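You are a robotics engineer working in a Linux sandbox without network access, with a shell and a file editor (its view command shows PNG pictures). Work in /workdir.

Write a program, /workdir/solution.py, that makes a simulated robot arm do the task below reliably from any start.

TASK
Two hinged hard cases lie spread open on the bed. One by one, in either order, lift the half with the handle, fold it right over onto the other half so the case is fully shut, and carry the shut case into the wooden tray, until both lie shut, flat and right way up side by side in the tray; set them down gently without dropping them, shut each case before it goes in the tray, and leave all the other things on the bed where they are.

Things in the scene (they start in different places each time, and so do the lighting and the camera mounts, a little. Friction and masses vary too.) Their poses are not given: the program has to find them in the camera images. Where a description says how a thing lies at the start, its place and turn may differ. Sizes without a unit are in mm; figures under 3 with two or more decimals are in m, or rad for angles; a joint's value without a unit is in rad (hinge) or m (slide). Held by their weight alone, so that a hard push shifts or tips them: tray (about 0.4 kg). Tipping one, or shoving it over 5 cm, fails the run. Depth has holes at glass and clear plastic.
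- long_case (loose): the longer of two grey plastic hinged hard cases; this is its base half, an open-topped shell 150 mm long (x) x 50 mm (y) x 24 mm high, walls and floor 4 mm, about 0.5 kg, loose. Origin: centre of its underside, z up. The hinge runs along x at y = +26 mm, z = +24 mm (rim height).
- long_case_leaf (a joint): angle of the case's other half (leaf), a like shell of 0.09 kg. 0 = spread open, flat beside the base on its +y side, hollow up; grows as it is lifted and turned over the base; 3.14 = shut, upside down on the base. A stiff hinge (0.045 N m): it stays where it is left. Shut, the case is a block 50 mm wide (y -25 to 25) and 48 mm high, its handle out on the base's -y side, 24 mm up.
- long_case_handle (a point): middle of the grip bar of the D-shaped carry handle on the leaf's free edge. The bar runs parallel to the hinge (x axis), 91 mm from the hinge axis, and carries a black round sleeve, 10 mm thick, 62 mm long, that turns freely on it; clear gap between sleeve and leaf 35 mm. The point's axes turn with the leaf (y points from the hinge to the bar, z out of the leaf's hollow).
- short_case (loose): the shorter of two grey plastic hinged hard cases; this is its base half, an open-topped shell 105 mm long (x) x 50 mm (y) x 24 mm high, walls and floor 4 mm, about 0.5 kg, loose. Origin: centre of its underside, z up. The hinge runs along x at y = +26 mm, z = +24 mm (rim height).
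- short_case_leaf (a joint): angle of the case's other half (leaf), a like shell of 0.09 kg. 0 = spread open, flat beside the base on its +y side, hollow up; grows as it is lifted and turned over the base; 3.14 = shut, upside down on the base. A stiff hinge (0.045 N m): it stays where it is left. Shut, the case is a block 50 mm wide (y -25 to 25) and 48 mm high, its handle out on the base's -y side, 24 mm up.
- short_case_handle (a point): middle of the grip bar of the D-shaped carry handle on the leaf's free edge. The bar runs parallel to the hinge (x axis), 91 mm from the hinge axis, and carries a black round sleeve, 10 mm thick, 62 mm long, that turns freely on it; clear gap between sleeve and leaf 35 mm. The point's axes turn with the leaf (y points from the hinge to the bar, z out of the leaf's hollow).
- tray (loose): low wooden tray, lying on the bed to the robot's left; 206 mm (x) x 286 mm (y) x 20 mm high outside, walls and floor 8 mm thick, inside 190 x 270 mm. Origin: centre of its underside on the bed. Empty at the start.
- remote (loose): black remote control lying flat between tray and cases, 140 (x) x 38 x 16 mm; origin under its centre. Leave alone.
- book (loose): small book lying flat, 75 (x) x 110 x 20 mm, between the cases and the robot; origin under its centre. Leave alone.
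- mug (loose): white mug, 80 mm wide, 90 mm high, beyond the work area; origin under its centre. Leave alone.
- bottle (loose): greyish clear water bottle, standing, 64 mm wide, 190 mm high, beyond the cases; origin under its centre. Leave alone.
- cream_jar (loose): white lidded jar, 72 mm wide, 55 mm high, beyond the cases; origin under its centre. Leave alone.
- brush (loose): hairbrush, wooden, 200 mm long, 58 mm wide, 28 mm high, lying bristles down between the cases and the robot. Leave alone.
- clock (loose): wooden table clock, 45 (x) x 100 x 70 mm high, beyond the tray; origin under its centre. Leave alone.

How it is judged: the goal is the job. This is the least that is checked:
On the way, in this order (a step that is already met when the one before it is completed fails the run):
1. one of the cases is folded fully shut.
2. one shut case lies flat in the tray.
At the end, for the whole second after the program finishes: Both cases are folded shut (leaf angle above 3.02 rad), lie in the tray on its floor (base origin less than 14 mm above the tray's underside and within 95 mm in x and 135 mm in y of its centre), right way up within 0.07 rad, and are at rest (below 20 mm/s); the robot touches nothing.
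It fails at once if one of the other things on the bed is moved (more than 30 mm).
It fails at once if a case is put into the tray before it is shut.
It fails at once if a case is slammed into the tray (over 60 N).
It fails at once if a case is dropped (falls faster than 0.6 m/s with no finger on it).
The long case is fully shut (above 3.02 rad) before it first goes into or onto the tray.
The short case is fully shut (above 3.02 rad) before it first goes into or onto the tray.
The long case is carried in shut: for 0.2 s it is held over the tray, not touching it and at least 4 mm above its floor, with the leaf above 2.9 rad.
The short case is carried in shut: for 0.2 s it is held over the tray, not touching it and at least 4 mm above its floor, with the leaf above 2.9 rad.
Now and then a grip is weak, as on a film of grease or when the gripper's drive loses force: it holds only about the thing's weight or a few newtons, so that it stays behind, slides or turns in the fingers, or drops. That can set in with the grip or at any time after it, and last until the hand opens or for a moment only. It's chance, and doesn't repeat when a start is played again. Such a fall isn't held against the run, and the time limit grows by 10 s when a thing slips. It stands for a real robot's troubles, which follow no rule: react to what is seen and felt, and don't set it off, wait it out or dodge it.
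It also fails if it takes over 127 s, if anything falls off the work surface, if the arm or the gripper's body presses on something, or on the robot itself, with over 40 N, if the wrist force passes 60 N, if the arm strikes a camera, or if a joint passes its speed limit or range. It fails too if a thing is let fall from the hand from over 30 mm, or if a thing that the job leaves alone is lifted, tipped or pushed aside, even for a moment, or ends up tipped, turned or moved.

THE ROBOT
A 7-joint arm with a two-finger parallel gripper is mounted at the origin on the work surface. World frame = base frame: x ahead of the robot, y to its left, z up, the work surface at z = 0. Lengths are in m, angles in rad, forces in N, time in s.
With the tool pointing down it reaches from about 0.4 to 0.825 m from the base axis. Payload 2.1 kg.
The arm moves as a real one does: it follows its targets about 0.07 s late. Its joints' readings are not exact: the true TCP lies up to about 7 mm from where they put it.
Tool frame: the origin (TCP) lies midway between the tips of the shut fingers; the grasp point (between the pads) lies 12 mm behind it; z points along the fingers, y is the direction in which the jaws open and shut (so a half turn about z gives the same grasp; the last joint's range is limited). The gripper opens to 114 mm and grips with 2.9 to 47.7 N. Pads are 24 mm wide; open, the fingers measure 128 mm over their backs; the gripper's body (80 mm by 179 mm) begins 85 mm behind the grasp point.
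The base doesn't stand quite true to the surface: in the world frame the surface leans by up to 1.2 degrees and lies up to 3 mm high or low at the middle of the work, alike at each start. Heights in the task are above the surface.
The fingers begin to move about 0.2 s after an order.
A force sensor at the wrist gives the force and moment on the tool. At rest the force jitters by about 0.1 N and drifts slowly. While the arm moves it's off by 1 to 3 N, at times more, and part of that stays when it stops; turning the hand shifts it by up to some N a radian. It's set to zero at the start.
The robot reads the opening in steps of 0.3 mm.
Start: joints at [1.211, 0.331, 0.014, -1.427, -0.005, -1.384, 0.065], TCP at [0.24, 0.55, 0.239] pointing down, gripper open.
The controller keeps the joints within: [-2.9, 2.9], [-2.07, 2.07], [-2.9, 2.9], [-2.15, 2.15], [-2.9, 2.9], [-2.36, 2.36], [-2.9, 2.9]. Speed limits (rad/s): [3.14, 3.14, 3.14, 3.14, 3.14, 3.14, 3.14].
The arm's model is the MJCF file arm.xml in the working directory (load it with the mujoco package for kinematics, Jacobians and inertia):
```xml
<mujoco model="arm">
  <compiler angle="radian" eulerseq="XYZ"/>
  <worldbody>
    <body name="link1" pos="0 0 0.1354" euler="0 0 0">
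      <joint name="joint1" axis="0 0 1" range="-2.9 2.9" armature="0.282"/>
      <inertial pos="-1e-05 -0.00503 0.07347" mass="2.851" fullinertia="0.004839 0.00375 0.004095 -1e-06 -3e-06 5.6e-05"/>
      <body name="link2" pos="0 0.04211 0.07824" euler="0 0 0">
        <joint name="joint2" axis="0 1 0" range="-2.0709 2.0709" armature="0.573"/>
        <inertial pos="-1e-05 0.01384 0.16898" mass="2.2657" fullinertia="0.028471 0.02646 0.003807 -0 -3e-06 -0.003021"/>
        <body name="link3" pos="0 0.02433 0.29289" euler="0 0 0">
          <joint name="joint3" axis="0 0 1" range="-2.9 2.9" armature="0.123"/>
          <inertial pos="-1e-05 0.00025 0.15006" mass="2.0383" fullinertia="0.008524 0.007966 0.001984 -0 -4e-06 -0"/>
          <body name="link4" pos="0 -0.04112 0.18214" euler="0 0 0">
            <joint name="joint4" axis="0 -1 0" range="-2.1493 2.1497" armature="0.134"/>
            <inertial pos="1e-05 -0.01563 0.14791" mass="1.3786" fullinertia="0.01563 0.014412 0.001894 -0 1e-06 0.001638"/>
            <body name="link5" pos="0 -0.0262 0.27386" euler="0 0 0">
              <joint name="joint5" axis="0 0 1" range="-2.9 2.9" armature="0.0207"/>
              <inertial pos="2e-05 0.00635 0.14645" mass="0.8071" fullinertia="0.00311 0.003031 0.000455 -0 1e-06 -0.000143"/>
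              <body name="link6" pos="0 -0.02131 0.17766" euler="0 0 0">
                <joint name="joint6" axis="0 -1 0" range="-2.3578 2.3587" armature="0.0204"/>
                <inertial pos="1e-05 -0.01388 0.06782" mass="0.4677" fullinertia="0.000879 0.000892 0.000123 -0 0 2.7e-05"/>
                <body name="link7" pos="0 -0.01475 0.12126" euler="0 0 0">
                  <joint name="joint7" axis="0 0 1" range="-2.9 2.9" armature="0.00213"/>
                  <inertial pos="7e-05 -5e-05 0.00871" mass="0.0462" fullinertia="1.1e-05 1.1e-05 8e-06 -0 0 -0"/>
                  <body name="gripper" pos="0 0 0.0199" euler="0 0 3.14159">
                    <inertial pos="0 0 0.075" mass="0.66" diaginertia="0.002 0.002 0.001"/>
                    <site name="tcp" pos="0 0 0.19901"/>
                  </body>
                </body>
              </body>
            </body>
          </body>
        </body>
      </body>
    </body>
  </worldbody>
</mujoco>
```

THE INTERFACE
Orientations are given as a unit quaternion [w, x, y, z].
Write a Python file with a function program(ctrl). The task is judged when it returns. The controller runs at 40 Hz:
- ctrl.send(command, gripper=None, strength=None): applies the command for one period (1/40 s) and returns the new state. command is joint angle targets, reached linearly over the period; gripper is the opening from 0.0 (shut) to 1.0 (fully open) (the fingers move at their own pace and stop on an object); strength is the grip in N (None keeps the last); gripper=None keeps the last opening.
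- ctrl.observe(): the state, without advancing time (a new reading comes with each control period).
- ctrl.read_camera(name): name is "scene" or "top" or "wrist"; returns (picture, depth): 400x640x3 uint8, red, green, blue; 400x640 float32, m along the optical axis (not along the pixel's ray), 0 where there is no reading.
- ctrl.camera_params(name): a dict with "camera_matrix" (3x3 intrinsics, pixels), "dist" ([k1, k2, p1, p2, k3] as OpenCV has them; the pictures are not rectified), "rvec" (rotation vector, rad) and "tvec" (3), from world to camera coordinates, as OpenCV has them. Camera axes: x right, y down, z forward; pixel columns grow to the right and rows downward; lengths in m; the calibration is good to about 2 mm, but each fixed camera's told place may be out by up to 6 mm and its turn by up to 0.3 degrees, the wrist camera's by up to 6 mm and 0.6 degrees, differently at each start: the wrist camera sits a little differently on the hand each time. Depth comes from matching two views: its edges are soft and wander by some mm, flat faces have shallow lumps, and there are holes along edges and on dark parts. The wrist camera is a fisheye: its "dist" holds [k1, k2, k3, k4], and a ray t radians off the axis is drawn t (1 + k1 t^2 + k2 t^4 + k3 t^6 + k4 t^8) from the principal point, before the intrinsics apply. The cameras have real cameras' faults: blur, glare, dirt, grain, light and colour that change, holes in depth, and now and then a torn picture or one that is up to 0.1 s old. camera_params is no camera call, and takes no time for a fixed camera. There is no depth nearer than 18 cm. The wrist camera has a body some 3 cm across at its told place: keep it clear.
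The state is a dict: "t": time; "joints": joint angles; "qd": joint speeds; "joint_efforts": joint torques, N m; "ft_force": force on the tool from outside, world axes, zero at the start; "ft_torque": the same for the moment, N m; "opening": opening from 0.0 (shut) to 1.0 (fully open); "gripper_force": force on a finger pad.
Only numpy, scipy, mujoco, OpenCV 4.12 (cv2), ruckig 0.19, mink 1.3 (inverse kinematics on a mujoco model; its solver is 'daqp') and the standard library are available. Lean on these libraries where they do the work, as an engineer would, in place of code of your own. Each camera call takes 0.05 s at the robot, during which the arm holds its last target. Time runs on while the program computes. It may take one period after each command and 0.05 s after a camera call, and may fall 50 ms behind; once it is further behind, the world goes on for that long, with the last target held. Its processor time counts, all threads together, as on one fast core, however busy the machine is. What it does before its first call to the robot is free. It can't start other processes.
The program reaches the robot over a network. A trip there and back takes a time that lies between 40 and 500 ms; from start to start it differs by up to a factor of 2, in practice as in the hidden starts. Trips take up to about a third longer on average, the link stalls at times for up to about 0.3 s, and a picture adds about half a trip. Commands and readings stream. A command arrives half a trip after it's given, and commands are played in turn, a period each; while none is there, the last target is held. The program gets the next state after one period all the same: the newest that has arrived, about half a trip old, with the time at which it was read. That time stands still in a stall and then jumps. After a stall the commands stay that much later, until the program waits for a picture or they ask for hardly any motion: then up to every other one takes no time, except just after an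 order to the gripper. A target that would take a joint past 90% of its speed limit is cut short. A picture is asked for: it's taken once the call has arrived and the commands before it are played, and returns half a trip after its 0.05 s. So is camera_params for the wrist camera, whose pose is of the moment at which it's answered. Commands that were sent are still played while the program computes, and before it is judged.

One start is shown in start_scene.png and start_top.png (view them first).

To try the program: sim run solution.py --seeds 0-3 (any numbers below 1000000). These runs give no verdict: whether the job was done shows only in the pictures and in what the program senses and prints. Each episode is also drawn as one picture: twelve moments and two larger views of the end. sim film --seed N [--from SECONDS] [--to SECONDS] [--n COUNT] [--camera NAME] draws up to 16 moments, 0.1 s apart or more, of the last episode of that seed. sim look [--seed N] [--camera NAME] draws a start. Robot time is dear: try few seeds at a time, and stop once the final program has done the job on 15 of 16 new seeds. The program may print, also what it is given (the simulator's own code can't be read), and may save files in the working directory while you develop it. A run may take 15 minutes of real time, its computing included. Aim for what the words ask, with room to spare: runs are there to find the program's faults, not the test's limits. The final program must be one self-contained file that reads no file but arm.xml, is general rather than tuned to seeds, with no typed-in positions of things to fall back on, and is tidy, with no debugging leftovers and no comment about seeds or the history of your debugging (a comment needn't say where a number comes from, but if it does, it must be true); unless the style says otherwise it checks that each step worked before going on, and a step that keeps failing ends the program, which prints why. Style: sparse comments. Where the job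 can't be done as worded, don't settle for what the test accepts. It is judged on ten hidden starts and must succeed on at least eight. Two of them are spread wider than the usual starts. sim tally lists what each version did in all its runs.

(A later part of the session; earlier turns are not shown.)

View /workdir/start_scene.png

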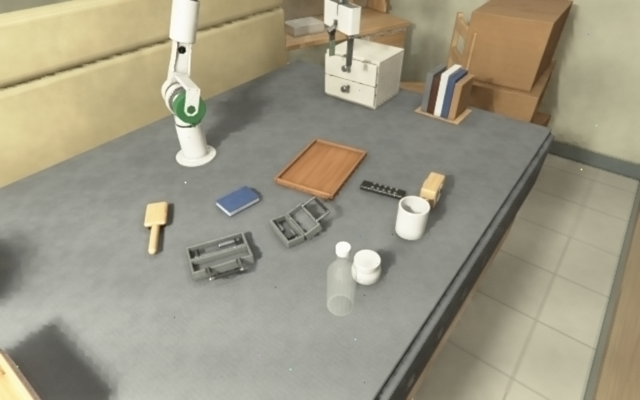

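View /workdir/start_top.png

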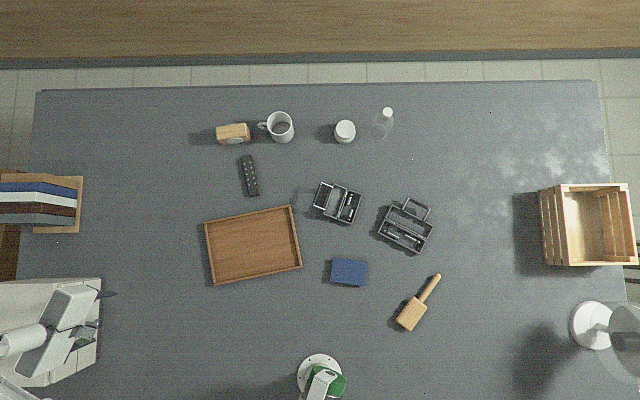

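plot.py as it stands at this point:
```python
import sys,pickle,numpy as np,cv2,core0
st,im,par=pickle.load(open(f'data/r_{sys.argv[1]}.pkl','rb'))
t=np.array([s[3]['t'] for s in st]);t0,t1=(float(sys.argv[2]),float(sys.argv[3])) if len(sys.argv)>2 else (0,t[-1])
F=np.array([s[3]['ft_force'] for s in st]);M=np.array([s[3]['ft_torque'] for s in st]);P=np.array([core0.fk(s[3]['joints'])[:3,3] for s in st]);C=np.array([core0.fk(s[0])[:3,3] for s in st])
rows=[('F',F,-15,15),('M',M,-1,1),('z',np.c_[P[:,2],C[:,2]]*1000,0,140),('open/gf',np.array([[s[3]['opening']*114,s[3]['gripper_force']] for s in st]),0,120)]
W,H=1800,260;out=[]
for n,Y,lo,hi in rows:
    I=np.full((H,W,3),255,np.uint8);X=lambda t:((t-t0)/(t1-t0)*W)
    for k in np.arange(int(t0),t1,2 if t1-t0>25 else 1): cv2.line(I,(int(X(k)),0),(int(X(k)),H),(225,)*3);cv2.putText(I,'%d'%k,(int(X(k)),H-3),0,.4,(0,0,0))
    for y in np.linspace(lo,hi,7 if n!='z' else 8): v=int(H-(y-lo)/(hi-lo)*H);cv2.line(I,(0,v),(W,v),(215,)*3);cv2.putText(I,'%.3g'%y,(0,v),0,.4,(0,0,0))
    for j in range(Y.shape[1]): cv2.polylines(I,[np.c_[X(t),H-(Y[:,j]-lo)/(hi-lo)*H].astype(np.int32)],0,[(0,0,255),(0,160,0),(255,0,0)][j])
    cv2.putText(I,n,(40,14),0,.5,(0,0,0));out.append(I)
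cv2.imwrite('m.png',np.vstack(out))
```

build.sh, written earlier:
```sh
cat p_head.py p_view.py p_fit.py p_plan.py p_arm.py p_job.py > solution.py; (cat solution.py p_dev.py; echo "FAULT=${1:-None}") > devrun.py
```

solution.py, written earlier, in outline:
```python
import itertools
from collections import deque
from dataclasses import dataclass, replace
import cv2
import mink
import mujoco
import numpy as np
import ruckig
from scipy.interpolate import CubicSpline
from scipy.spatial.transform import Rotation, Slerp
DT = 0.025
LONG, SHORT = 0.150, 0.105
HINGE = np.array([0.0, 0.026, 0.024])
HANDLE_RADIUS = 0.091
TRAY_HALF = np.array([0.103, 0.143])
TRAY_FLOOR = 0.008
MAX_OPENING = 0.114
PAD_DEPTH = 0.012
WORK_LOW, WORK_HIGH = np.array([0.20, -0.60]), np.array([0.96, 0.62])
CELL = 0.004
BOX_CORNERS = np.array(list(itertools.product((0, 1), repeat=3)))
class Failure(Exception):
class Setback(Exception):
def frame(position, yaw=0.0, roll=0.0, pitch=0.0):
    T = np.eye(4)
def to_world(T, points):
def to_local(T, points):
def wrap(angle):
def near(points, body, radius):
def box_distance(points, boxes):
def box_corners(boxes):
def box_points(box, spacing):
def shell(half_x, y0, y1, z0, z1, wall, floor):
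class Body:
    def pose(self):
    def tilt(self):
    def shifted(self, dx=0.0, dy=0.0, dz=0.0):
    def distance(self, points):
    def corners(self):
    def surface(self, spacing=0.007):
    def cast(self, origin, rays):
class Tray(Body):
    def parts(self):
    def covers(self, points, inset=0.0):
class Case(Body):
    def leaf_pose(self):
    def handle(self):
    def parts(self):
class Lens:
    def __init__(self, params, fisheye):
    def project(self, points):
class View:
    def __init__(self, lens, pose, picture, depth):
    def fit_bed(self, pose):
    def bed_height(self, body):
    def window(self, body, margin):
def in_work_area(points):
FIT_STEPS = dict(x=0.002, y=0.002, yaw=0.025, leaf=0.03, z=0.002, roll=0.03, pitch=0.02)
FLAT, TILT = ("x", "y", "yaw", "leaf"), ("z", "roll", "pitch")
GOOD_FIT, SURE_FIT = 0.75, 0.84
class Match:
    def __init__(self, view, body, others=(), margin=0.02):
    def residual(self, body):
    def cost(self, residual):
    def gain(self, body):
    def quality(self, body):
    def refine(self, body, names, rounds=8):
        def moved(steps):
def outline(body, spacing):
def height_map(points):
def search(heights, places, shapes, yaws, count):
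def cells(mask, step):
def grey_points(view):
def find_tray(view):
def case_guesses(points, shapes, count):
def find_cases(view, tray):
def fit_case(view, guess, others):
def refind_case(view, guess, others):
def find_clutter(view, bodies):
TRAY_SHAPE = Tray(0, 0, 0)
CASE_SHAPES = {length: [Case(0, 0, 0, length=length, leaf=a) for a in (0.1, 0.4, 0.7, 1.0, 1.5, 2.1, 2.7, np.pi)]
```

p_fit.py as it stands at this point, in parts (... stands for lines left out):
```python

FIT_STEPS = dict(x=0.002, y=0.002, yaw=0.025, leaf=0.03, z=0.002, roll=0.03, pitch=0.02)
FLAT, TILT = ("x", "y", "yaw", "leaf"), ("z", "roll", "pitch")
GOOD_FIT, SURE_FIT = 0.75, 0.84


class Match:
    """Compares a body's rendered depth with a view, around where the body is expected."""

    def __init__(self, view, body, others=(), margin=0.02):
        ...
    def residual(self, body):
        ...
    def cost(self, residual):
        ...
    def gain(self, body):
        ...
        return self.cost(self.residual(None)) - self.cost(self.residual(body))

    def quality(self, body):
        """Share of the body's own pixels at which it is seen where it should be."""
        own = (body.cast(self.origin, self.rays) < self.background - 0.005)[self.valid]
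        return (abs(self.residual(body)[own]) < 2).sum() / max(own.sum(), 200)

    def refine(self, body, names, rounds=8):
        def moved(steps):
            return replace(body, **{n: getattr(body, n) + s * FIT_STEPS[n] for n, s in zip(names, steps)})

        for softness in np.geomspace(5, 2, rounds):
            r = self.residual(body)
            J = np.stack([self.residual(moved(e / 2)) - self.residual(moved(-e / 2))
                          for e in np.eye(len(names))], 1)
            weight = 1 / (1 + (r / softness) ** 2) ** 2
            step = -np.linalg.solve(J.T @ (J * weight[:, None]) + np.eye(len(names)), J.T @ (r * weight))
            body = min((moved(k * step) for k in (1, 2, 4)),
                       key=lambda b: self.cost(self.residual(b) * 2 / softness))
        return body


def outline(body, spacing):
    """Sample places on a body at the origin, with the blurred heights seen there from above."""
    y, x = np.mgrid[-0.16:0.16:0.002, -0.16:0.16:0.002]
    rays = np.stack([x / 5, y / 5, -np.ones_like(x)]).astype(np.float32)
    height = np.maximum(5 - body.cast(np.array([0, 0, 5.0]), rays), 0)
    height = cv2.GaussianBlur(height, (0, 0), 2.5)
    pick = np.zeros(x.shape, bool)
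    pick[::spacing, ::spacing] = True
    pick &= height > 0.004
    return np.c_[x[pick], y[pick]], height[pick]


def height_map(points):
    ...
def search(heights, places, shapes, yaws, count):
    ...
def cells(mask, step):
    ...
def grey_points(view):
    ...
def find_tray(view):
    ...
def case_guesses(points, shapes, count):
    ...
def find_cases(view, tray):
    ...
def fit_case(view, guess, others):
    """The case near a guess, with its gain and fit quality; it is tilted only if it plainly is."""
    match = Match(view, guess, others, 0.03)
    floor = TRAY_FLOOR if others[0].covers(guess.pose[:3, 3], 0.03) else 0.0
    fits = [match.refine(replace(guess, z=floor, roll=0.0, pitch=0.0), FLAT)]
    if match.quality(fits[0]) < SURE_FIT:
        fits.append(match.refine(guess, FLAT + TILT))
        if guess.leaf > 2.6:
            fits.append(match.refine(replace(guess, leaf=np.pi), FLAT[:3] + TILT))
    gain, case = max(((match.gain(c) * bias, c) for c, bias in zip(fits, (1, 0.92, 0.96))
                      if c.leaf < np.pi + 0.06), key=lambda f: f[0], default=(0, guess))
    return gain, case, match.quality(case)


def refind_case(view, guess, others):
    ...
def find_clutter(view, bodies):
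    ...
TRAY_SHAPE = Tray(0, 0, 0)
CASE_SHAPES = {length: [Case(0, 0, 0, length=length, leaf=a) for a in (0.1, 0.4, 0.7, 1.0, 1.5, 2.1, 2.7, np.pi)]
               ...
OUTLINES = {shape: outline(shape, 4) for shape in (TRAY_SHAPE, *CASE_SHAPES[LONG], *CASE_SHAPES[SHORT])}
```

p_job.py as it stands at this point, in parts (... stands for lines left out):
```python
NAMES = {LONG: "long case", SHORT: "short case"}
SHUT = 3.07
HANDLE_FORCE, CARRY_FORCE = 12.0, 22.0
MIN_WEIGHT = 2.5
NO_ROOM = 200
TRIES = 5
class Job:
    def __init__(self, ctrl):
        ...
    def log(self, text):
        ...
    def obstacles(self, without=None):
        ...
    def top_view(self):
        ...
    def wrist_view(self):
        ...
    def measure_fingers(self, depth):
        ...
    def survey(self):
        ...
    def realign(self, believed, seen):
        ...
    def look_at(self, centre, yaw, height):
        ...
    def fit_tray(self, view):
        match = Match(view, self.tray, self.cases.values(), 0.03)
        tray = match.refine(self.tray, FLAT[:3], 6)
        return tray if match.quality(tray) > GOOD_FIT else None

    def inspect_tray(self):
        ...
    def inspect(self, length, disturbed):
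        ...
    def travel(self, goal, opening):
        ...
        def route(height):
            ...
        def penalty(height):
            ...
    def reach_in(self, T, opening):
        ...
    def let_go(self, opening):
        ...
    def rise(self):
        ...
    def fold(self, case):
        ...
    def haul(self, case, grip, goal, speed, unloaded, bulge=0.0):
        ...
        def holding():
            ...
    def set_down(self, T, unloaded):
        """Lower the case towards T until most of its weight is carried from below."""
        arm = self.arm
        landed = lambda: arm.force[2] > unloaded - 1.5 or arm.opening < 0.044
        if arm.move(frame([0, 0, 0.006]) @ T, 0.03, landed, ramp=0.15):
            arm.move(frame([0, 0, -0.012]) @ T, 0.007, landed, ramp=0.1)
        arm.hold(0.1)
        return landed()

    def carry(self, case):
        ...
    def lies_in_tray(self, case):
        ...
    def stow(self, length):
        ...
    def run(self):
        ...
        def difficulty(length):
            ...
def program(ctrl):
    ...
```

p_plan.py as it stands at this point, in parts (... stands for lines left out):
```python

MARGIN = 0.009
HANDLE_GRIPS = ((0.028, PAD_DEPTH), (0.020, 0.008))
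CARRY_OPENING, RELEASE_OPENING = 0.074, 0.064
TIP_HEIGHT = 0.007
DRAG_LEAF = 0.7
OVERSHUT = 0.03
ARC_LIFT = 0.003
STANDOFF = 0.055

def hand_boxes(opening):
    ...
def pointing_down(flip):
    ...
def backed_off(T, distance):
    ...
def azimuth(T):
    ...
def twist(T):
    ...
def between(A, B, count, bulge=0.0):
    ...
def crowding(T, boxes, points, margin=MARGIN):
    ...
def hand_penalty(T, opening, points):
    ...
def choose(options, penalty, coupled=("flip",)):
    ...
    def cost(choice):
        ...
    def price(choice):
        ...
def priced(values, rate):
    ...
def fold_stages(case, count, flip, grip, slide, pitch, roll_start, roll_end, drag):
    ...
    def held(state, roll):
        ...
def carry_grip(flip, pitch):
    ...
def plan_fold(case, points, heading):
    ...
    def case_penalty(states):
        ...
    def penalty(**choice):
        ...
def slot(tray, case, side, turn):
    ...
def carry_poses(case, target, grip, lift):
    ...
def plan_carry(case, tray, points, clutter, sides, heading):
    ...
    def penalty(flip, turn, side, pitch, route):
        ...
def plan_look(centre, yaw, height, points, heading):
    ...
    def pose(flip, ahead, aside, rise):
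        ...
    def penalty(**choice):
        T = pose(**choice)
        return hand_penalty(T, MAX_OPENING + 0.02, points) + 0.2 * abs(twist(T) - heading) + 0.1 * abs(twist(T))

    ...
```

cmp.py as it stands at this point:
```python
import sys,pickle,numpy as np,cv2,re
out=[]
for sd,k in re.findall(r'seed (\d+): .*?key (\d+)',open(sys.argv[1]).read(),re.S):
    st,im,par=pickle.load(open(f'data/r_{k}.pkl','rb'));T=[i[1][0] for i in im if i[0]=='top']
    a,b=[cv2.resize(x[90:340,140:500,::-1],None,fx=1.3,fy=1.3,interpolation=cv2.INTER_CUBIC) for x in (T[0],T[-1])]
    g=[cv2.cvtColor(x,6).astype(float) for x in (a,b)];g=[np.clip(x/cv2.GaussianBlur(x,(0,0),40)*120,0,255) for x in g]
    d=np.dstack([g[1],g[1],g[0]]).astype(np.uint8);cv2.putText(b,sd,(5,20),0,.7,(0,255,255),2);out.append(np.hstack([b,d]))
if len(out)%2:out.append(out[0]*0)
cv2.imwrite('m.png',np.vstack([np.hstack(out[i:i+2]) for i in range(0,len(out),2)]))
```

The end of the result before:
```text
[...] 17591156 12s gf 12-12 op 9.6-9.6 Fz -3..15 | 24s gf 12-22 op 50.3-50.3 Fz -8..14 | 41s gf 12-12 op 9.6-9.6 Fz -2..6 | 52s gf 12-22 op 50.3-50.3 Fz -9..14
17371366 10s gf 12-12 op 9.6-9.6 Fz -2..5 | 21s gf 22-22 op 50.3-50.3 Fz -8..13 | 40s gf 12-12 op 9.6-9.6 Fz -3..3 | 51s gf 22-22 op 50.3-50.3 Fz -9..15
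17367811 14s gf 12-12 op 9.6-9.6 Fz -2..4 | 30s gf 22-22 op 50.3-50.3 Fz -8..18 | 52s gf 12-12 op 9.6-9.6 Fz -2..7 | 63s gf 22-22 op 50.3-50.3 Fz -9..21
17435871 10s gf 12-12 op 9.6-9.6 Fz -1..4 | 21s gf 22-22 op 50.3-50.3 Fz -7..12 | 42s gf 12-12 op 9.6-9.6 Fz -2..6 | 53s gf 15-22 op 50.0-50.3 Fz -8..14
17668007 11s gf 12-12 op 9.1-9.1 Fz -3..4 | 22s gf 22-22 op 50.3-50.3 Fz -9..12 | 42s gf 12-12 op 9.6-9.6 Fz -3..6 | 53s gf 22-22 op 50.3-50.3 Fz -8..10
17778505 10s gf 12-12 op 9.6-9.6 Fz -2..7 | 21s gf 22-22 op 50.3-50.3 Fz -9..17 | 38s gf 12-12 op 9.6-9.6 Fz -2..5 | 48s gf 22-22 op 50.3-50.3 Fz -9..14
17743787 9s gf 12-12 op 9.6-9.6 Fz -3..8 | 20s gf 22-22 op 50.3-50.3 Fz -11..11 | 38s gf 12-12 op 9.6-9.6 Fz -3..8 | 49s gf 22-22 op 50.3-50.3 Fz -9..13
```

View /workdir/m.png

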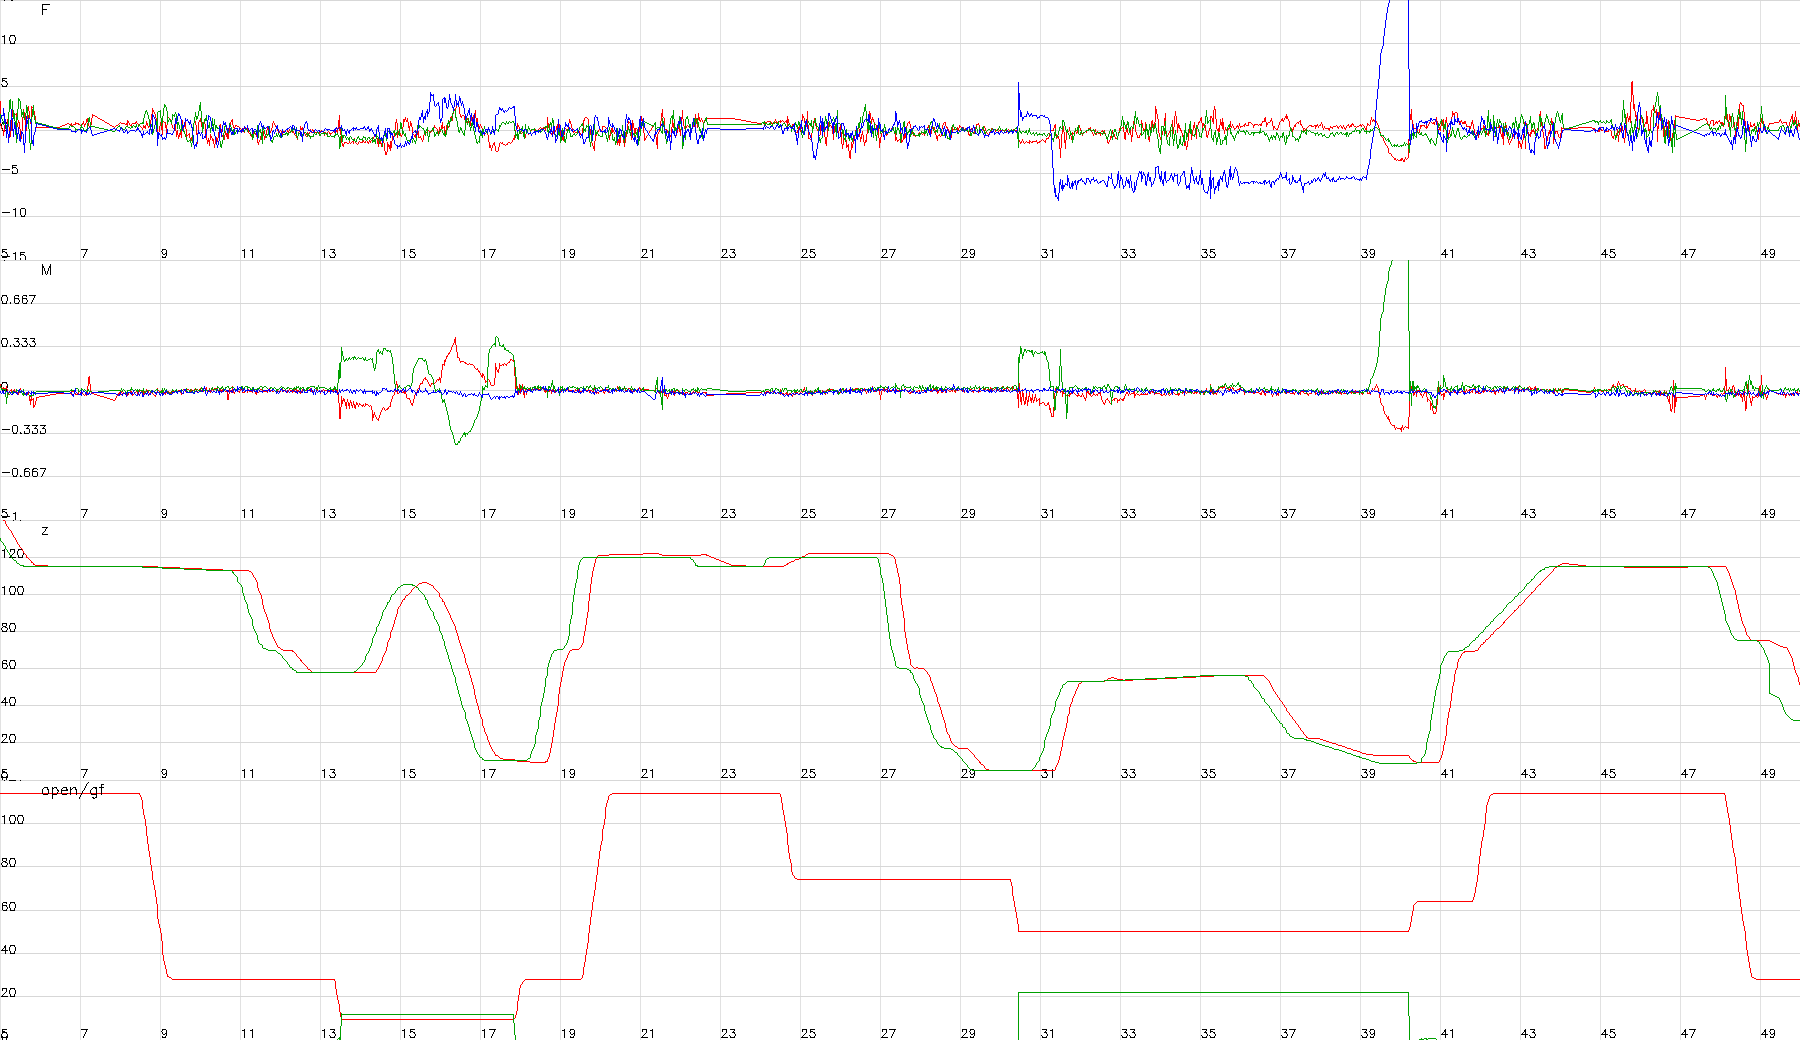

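```bash
cd /workdir; cat > sub.py <<'E'
def sub(f,*pairs):
    s=open(f).read()
    for a,b in pairs:
        assert s.count(a)==1,(f,a,s.count(a))
        s=s.replace(a,b)
    open(f,'w').write(s)
E
python - <<'E'
from sub import sub
s=open('p_fit.py').read()
a=s.index('    def refine(');b=s.index('def outline')
s=s[:a]+'''    def refine(self, body, names, rounds=16):
        """Robust Gauss-Newton steps, with differences about a pixel wide."""
        def moved(steps):
            return replace(body, **{n: getattr(body, n) + s * FIT_STEPS[n] for n, s in zip(names, steps)})

        softness = 5
        for _ in range(rounds):
            r = self.residual(body)
            J = np.stack([self.residual(moved(e / 2)) - self.residual(moved(-e / 2))
                          for e in np.eye(len(names))], 1)
            weight = 1 / (1 + (r / softness) ** 2) ** 2
            step = -np.linalg.solve(J.T @ (J * weight[:, None]) + np.eye(len(names)), J.T @ (r * weight))
            step = min((k * step for k in (1, 2, 4, 8)),
                       key=lambda s: self.cost(self.residual(moved(s)) * 2 / softness))
            body = moved(step)
            if abs(step).max() < 0.2:
                if softness == 2:
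                    break
                softness = 2
        return body


'''+s[b:]
open('p_fit.py','w').write(s)
sub('p_fit.py',('''    fits = [match.refine(replace(guess, z=floor, roll=0.0, pitch=0.0), FLAT)]
''','''    flat = replace(guess, z=floor, roll=0.0, pitch=0.0)
    starts = [flat.shifted(dx, dy) for dx, dy in itertools.product((0, -0.008, 0.008), repeat=2)]
    fits = [match.refine(min(starts, key=lambda c: match.cost(match.residual(c))), FLAT)]
'''),('GOOD_FIT, SURE_FIT = 0.75, 0.84','GOOD_FIT, SURE_FIT = 0.78, 0.84'),
('''    if match.quality(fits[0]) < SURE_FIT:''','''    if match.quality(fits[0]) < SURE_FIT + 0.07 * (guess.leaf > 2.6):'''))
sub('p_job.py',('FLAT[:3], 6)','FLAT[:3])'),
('''        if arm.move(frame([0, 0, 0.006]) @ T, 0.03, landed, ramp=0.15):
            arm.move(frame([0, 0, -0.012]) @ T, 0.007, landed, ramp=0.1)
        arm.hold(0.1)
        return landed()
''','''        if arm.move(frame([0, 0, 0.005]) @ T, 0.03, landed, ramp=0.15):
            arm.move(frame([0, 0, -0.012]) @ T, 0.005, landed, ramp=0.1)
        touched = landed() or arm.settle() or landed()
        rest = arm.pose
        rest[2, 3] = max(rest[2, 3], arm.sensed_pose[2, 3] - 0.001)
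        arm.move(rest, 0.03, ramp=0.1)
        return touched
'''))
sub('p_job.py',('''        touched = landed() or arm.settle() or landed()
''','''        if not landed():
            arm.settle()
        touched = landed()
'''))
sub('p_plan.py',('0.074, 0.064','0.074, 0.068'),('0.2 * abs(twist(T) - heading) + 0.1','0.5 * abs(twist(T) - heading) + 0.1'))
E
sh build.sh; cat > t7.py <<'E'
from solution import *
import pickle,core0,time,re
np.set_printoptions(precision=1,suppress=True,linewidth=170)
rng=np.random.default_rng(0)
txt=open('o.txt').read()
for blk in txt.split('seed ')[1:7]:
    k=re.search(r'key (\d+)',blk)[1];st,im,par=pickle.load(open(f'data/r_{k}.pkl','rb'))
    W=[i for i in im if i[0]=='wrist'][1:];l=Lens(par['wrist'],1);mount=np.linalg.inv(core0.fk(st[0][3]['joints']))@l.pose
    tl=Lens(par['top'],0);tray=find_tray(View(tl,tl.pose,*im[0][1]))[0]
    for w,m in zip(W,re.findall(r'(long|short) case at \((\S+), (\S+), (\S+)\), yaw (\S+), tilt \S+ leaf (\S+),',blk)):
        v=View(l,core0.fk(w[2]['joints'])@mount,*w[1]);c=Case(float(m[1]),float(m[2]),float(m[4]),float(m[3]),length=LONG if m[0]=='long' else SHORT,leaf=float(m[5]))
        R=[];t=time.time()
        for i in range(4):
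            a=rng.uniform(0,7);g=replace(c.shifted(.015*np.cos(a),.015*np.sin(a)),yaw=c.yaw+rng.normal(0,.05),leaf=min(np.pi,c.leaf+rng.normal(0,.1)))
            _,f,q=fit_case(v,g,[tray]);R.append([f.x,f.y,f.yaw,f.leaf,q,f.tilt])
        R=np.array(R);t1=time.time();g=replace(c.shifted(.04,.03),yaw=c.yaw+.5,leaf=np.pi if c.leaf>2 else 1.8);_,f,q=refind_case(v,g,[tray])
        print(k,'%.2f'%c.leaf,np.ptp(R[:,:4],0) if 0 else np.ptp(R[:,:4],axis=0)*1000,'q %.2f tilt %.2f %.2fs'%(R[:,4].min(),R[:,5].max(),(t1-t)/4),'refind',(np.array([f.x,f.y,f.leaf])-R[0,[0,1,3]])*1000,'%.2f %.2f %.2fs'%(q,f.tilt,time.time()-t1))
E
OMP_NUM_THREADS=1 python t7.py; python plot.py 17435871 51 66
```

View /workdir/m.png

```text
17371366 0.62 [0.1 0.1 0.6 3.2] q 0.89 tilt 0.00 0.13s refind [-0.2  0.1  9.9] 0.89 0.00 2.18s
17371366 3.13 [0.3 0.4 6.9 1.3] q 0.95 tilt 0.00 0.14s refind [-0.3 -0.4 -5.5] 0.95 0.00 1.10s
17371366 3.14 [1.2 0.2 4.6 2.7] q 0.96 tilt 0.00 0.12s refind [-0.5  0.1 -4.1] 0.97 0.00 1.40s
17371366 0.57 [ 0.2  0.5 11.8 14.1] q 0.86 tilt 0.00 0.14s refind [0.2 0.1 0.8] 0.88 0.00 1.08s
17371366 3.13 [ 0.8  0.5 26.3 18.2] q 0.94 tilt 0.00 0.11s refind [ 0.3 -0.2  5.8] 0.95 0.00 1.10s
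17371366 3.14 [ 0.6  0.4 23.5 12.4] q 0.93 tilt 0.00 0.10s refind [-0.4 -0.1  5.9] 0.95 0.00 0.63s
17435871 0.59 [0.1 0.1 1.4 3.9] q 0.89 tilt 0.00 0.20s refind [-0.1  0.  10.4] 0.89 0.00 2.33s
17435871 3.13 [0.2 0.8 5.6 3.4] q 0.95 tilt 0.00 0.09s refind [ 0.1 -0.1 -2.3] 0.96 0.00 1.06s
17435871 3.13 [0.7 0.2 3.5 5.1] q 0.95 tilt 0.00 0.10s refind [-0.2  0.2 -4.7] 0.95 0.00 1.16s
17435871 0.05 [0.1 0.  3.8 8.3] q 0.86 tilt 0.00 0.09s refind [-0.   0.  -2.5] 0.87 0.00 1.36s
17435871 3.14 [0.2 0.1 3.8 9.4] q 0.95 tilt 0.00 0.13s refind [-0.1 -0.1 -4.1] 0.95 0.00 0.94s
17435871 3.15 [ 0.3  0.1 22.9  5.3] q 0.94 tilt 0.00 0.10s refind [-0.4  0.   3.4] 0.95 0.00 0.64s
17367811 0.44 [0.1 0.  3.9 5.2] q 0.87 tilt 0.00 0.12s refind [ 0.  -0.1 -9.8] 0.87 0.00 1.70s
17367811 0.52 [ 0.1  0.1  2.3 10.3] q 0.89 tilt 0.00 0.15s refind [ 0.   0.  -1.1] 0.89 0.00 1.51s
17367811 3.14 [ 0.4  0.8 30.9  1.6] q 0.94 tilt 0.00 0.10s refind [ 0.2 -0.5  3.3] 0.95 0.00 1.25s
17367811 3.12 [ 0.3  0.2  9.4 10.1] q 0.95 tilt 0.00 0.07s refind [ 0.1 -0.4  2.6] 0.95 0.00 1.16s
17367811 0.07 [ 0.1  0.2  1.7 20.7] q 0.86 tilt 0.00 0.14s refind [ 0.  -0.   5.8] 0.86 0.00 1.57s
17367811 3.13 [0.1 0.4 3.9 3. ] q 0.96 tilt 0.00 0.10s refind [-0.2  0.2  7.9] 0.96 0.00 0.96s
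17367811 3.14 [ 0.4  0.1 10.8  8.1] q 0.95 tilt 0.00 0.10s refind [-0.1 -0.   0.9] 0.95 0.00 1.24s
17668007 0.35 [0.2 0.  1.2 3.7] q 0.88 tilt 0.00 0.11s refind [-0.2 -0.  -1.3] 0.88 0.00 2.15s
17668007 3.15 [ 0.6  0.2 15.2  6.8] q 0.95 tilt 0.00 0.11s refind [ 0.2 -0.2 -9.9] 0.94 0.00 1.27s
17668007 3.15 [ 0.8  0.4 13.6  6.7] q 0.95 tilt 0.00 0.10s refind [ 0.1 -0.   4.2] 0.94 0.00 2.00s
17668007 0.16 [0.  0.1 0.6 5.3] q 0.89 tilt 0.00 0.11s refind [-0.   0.1  0.4] 0.89 0.00 1.25s
17668007 3.15 [ 0.5  0.4 14.3  5.5] q 0.93 tilt 0.00 0.08s refind [-0.1  0.2 -4.6] 0.94 0.00 0.99s
17668007 3.15 [ 0.2  0.2 24.9  7.2] q 0.93 tilt 0.00 0.08s refind [-0.  -0.1 -2.2] 0.94 0.00 0.59s
17778505 0.30 [0.  0.1 2.1 5. ] q 0.86 tilt 0.00 0.14s refind [0.  0.  5.2] 0.87 0.00 0.92s
17778505 3.14 [ 0.1  0.4 13.   5.2] q 0.95 tilt 0.00 0.08s refind [0.1 0.1 2.2] 0.95 0.00 0.95s
17778505 3.13 [ 0.4  0.3  9.4 10.6] q 0.93 tilt 0.00 0.12s refind [0.2 0.  6.2] 0.94 0.00 1.39s
17778505 0.43 [0.2 0.2 3.2 5. ] q 0.87 tilt 0.00 0.15s refind [-0.  -0.1  3. ] 0.87 0.00 2.75s
17778505 3.15 [0.5 0.7 8.2 3.4] q 0.95 tilt 0.00 0.15s refind [-0.3  0.5  1.5] 0.96 0.00 1.37s
17778505 3.15 [ 0.2  0.1 10.   6.5] q 0.95 tilt 0.00 0.15s refind [ 0.   0.3 -5.1] 0.95 0.00 1.69s
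17743787 0.09 [0.1 0.1 2.6 4.3] q 0.88 tilt 0.00 0.16s refind [ 0.1 -0.3 -4. ] 0.88 0.00 1.35s
17743787 3.14 [ 0.1  0.1 10.9  6.8] q 0.93 tilt 0.00 0.08s refind [-0.1 -0.1  4.1] 0.94 0.00 0.90s
17743787 3.13 [ 0.1  0.4  9.2 15.1] q 0.93 tilt 0.00 0.09s refind [ -0.1   0.1 -16.1] 0.94 0.00 1.16s
17743787 0.12 [ 0.2  0.1  0.6 11.3] q 0.87 tilt 0.00 0.15s refind [-0.4 -0.  -7.8] 0.87 0.00 1.75s
17743787 3.13 [0.1 0.2 5.5 9.7] q 0.95 tilt 0.00 0.11s refind [-0.   0.1 -4.8] 0.95 0.00 1.00s
17743787 3.12 [0.7 0.4 5.5 4.6] q 0.95 tilt 0.00 0.12s refind [-0.5  0.   2.5] 0.95 0.00 0.88s
```

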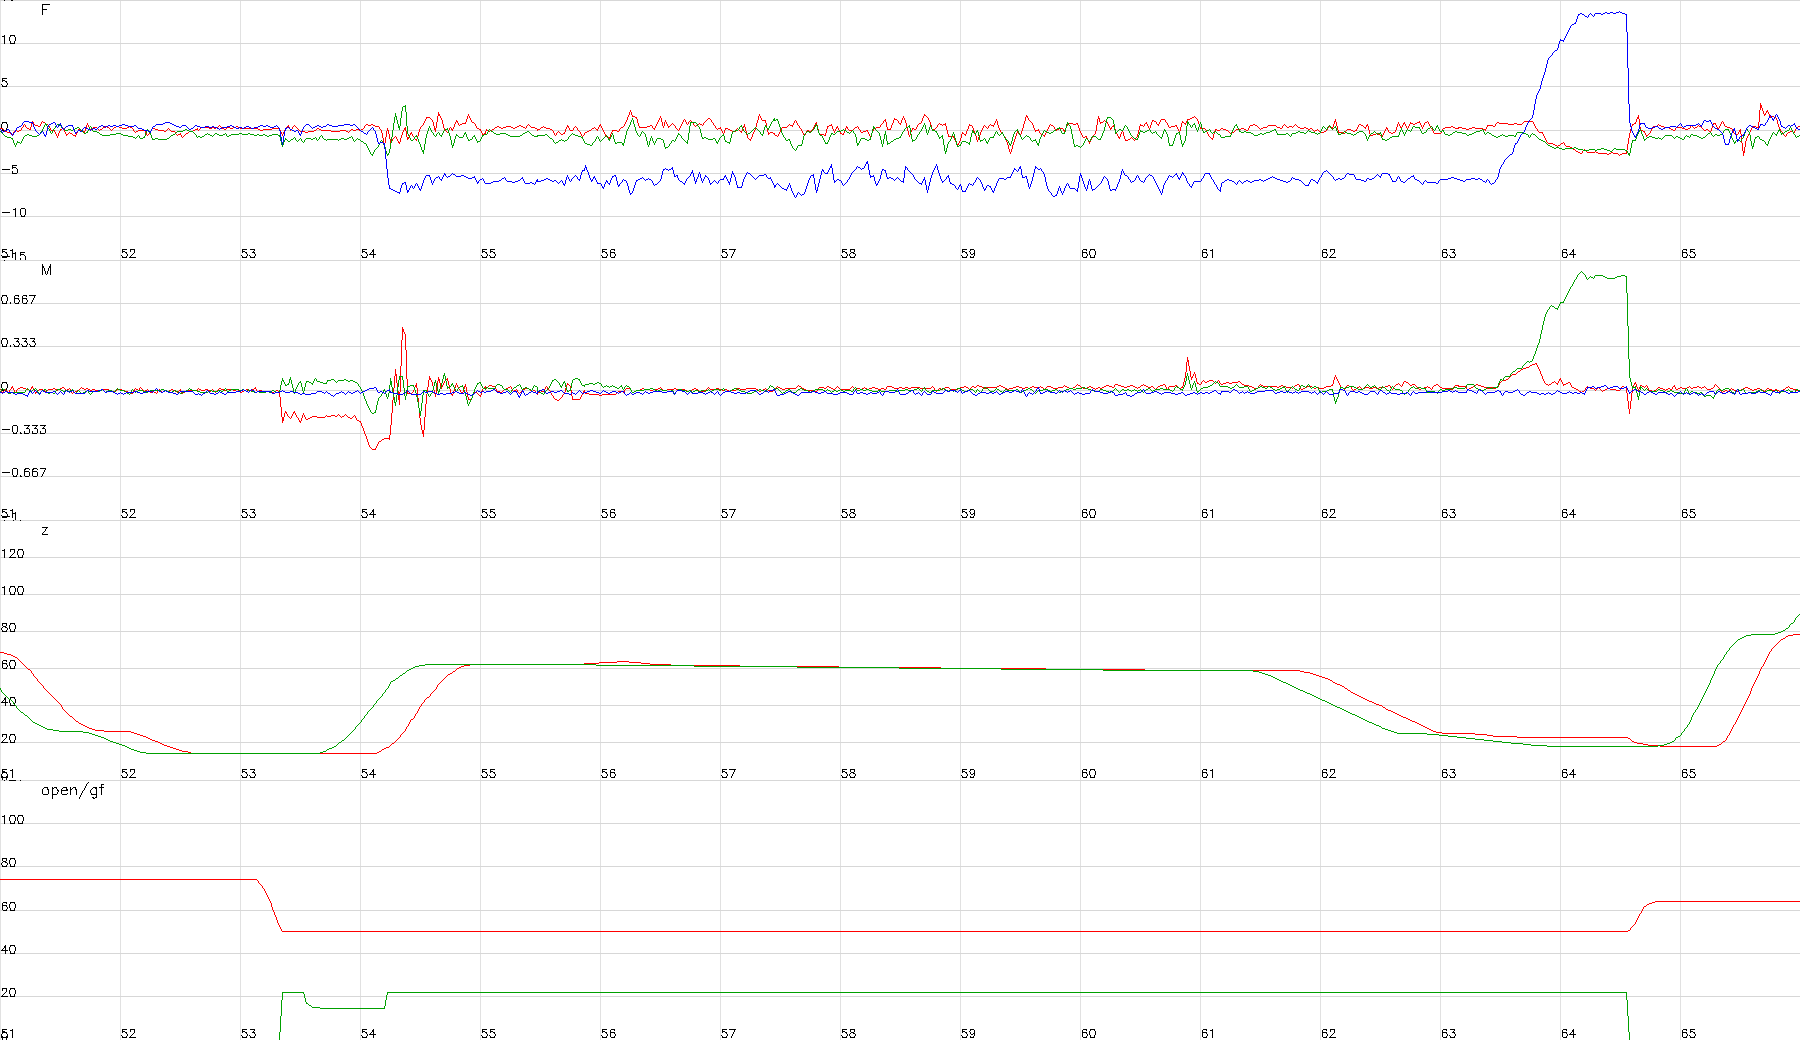

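```bash
cd /workdir; sh build.sh "{1:(1.5,0.7,0.25),3:(0.05,99,'weak'),4:(3.6,99,'weak')}"; sim run devrun.py --seeds 3,16 > o.txt 2>&1; sed "s/'//g" o.txt; python cmp.py o.txt
```

View /workdir/m.png

```text
seed 3: ran (52.96 s, 5.39 s of it while the program computed)
  peaks (forces smoothed over 0.04 s; joint_speed as a share of its limit): {wrist_N: 7.19, joint_speed: 0.35}
  printed:
       7.0 s  short case at (0.603, -0.143, 0.000), yaw 0.33, tilt 0.00, leaf 0.47, fit 0.87
       7.0 s  folding the short case {flip: 0, roll_start: 0, roll_end: 0, pitch: 0, drag: 0, slide: 0, grip: 0} 0.0
    INJECT (1.5, 0.7, 0.25) 12.0167
      15.5 s  the handle slipped or jammed
      17.1 s  short case at (0.604, -0.147, 0.000), yaw 0.32, tilt 0.00, leaf 0.79, fit 0.86
      17.1 s  folding the short case {flip: 0, roll_start: 0, roll_end: 0, pitch: 0, drag: 0, slide: 0, grip: 0} 0.0
      29.2 s  short case at (0.607, -0.148, 0.000), yaw 0.33, tilt 0.00, leaf 3.14, fit 0.94
      29.2 s  carrying the short case {flip: 0, turn: 0, side: 1, route: (0.048, 0.05), pitch: 0} 1.5
    INJECT (0.05, 99, weak) 32.5
      39.8 s  the case slipped
      42.0 s  short case at (0.571, 0.258, -0.000), yaw 0.06, tilt 0.08, leaf 1.45, fit 0.46
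      44.3 s  short case at (0.561, 0.257, 0.000), yaw 0.03, tilt 0.00, leaf 1.51, fit 0.44
      46.2 s  short case at (0.573, 0.257, -0.002), yaw 0.11, tilt 0.10, leaf 1.38, fit 0.47
      48.1 s  short case at (0.573, 0.258, -0.001), yaw 0.09, tilt 0.08, leaf 1.40, fit 0.45
    Stopped: the short case is lost, or lies in a way that cannot be handled
    key 17513969
seed 16: ran (98.13 s, 2.6 s of it while the program computed)
  peaks (forces smoothed over 0.04 s; joint_speed as a share of its limit): {wrist_N: 14.52, joint_speed: 0.39}
  printed:
       6.3 s  short case at (0.547, 0.045, 0.000), yaw 3.13, tilt 0.00, leaf 0.61, fit 0.88
       6.3 s  folding the short case {flip: 1, roll_start: 0, roll_end: 0, pitch: 0, drag: 0, slide: 0, grip: 0} 0.0
    INJECT (1.5, 0.7, 0.25) 11.225
      17.5 s  short case at (0.547, 0.044, 0.000), yaw -3.13, tilt 0.00, leaf 3.13, fit 0.94
      17.5 s  carrying the short case {flip: 1, turn: 0, side: -1, route: (0.048, 0), pitch: 0} 0.2
      33.7 s  short case at (0.472, 0.382, 0.008), yaw 3.07, tilt 0.00, leaf 3.13, fit 0.94
      36.8 s  long case at (0.525, -0.187, 0.000), yaw 2.30, tilt 0.00, leaf 0.46, fit 0.89
      36.8 s  folding the long case {flip: 1, roll_start: 0, roll_end: 0, pitch: 0, drag: 0, slide: 0, grip: 0} 0.0
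    INJECT (0.05, 99, weak) 40.2583
      48.3 s  long case at (0.526, -0.187, 0.000), yaw 2.30, tilt 0.00, leaf 3.11, fit 0.95
      48.3 s  carrying the long case {flip: 1, turn: 0, side: 1, route: (0.048, 0), pitch: 0} 0.0
    INJECT (3.6, 99, weak) 55.0833
      60.1 s  the case slipped
      62.2 s  long case at (0.508, 0.153, 0.000), yaw 3.01, tilt 0.00, leaf 2.89, fit 0.94
      62.2 s  folding the long case {flip: 1, roll_start: 0, roll_end: 0, pitch: 0, drag: 0.07, slide: 0, grip: 0} 10.0
      79.2 s  long case at (0.498, 0.083, 0.000), yaw 3.02, tilt 0.00, leaf 3.12, fit 0.95
      79.2 s  carrying the long case {flip: 1, turn: 0, side: 1, route: (0.048, 0), pitch: 0} 0.1
      94.0 s  long case at (0.466, 0.248, 0.008), yaw 3.08, tilt 0.00, leaf 3.13, fit 0.94
      94.0 s  both cases lie shut in the tray
    key 17398849
seed 3 drawn, picture: /workdir/pics/film_37_3.png
seed 16 drawn, picture: /workdir/pics/film_37_16.png
2 run
```

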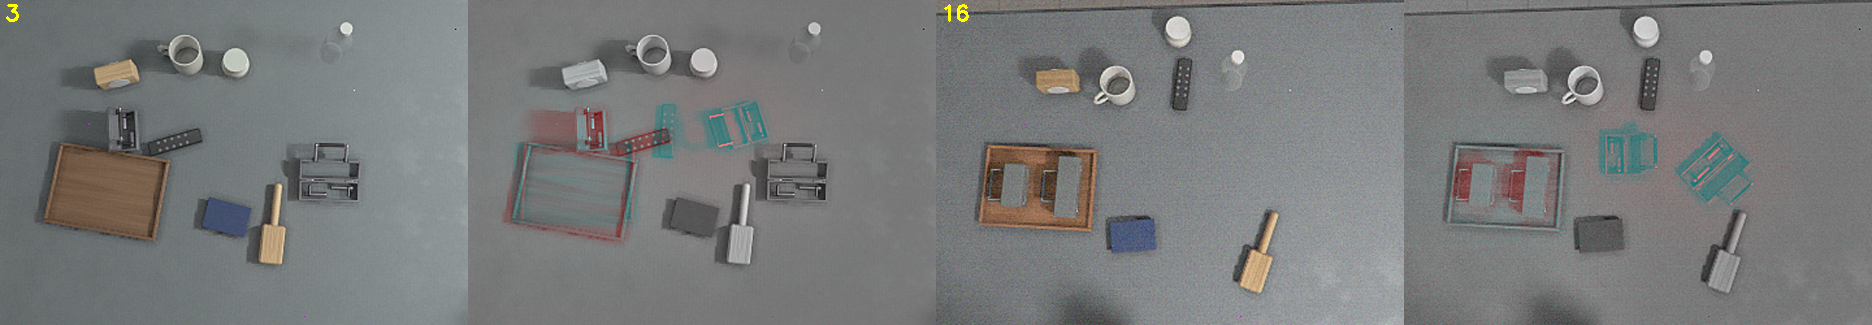

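```bash
cd /workdir; python plot.py 17513969 31 42; cp m.png m0.png; python plot.py 17398849 51 62; python -c "
import cv2,numpy as np
a,b=cv2.imread('m0.png'),cv2.imread('m.png');cv2.imwrite('m.png',cv2.resize(np.hstack([a,b]),None,fx=.55,fy=.9,interpolation=cv2.INTER_AREA))"; sim film --seed 3 --from 33 --to 39 --n 12 --camera scene;  sim film --seed 16 --from 55 --to 60 --n 12 --camera scene
```

View /workdir/m.png

```text
picture: /workdir/pics/part_1_3.png
picture: /workdir/pics/part_2_16.png
```

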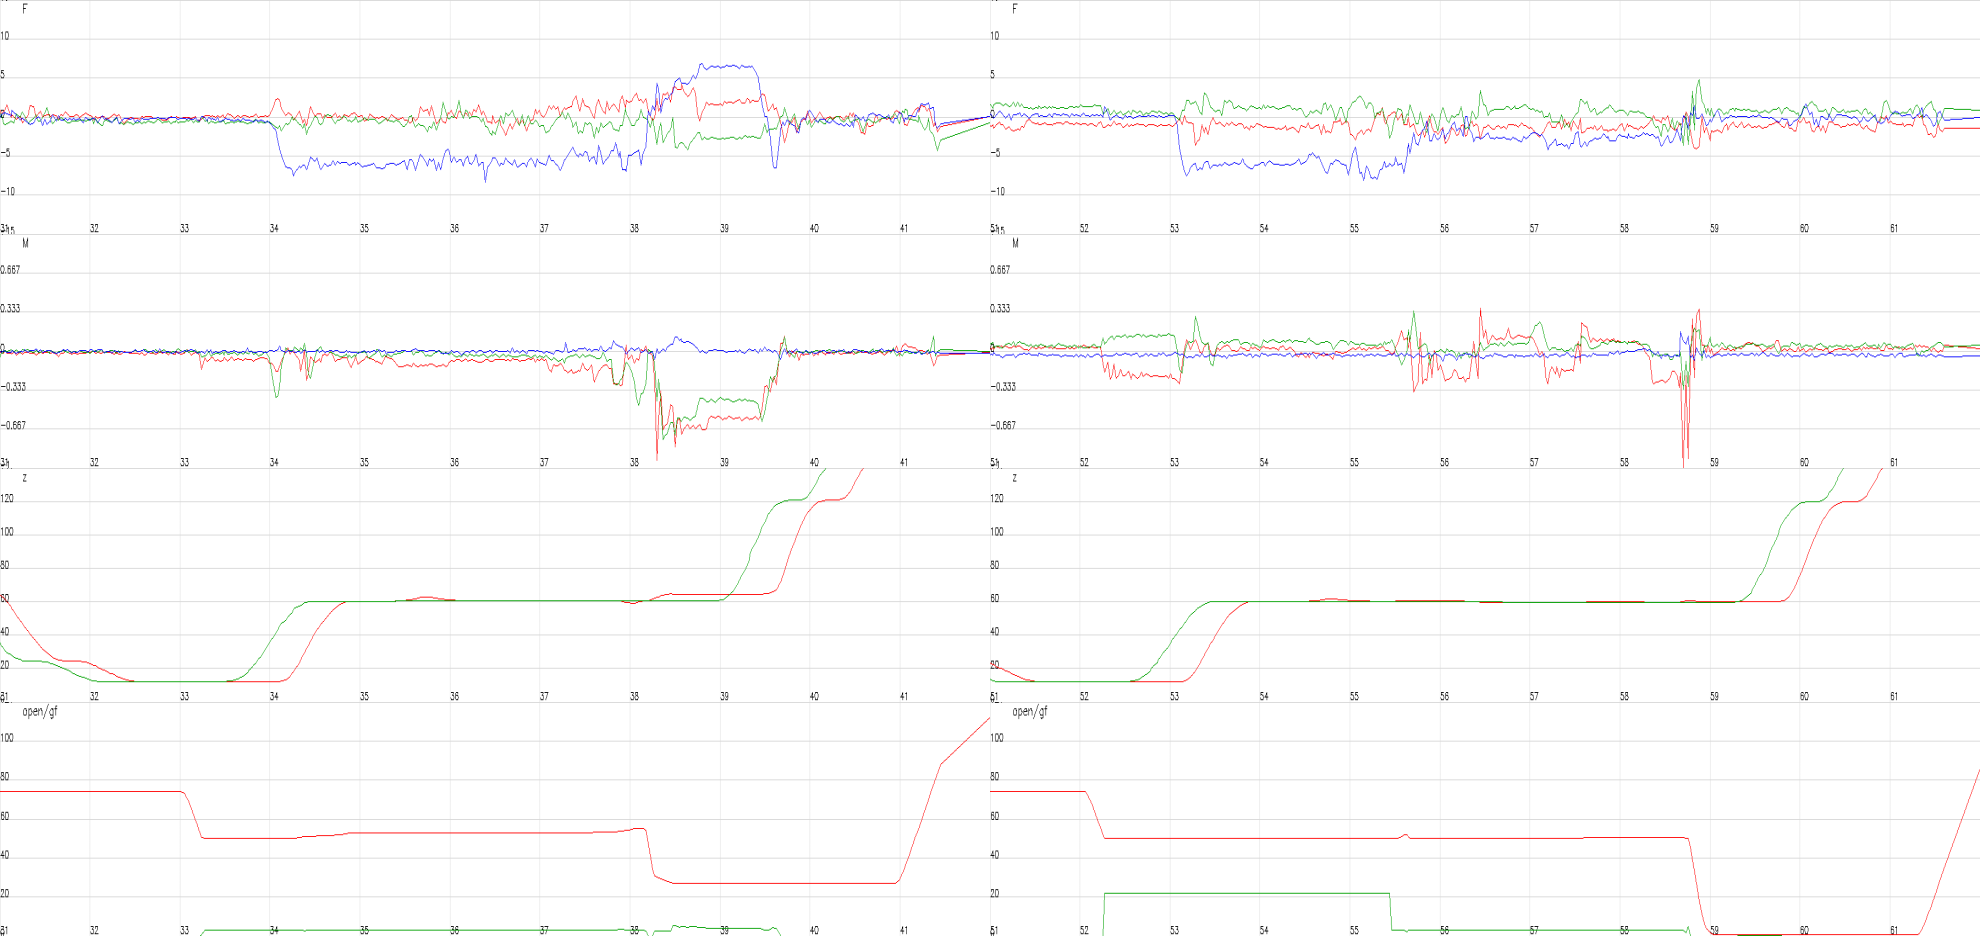

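View /workdir/pics/part_1_3.png

View /workdir/pics/part_2_16.png

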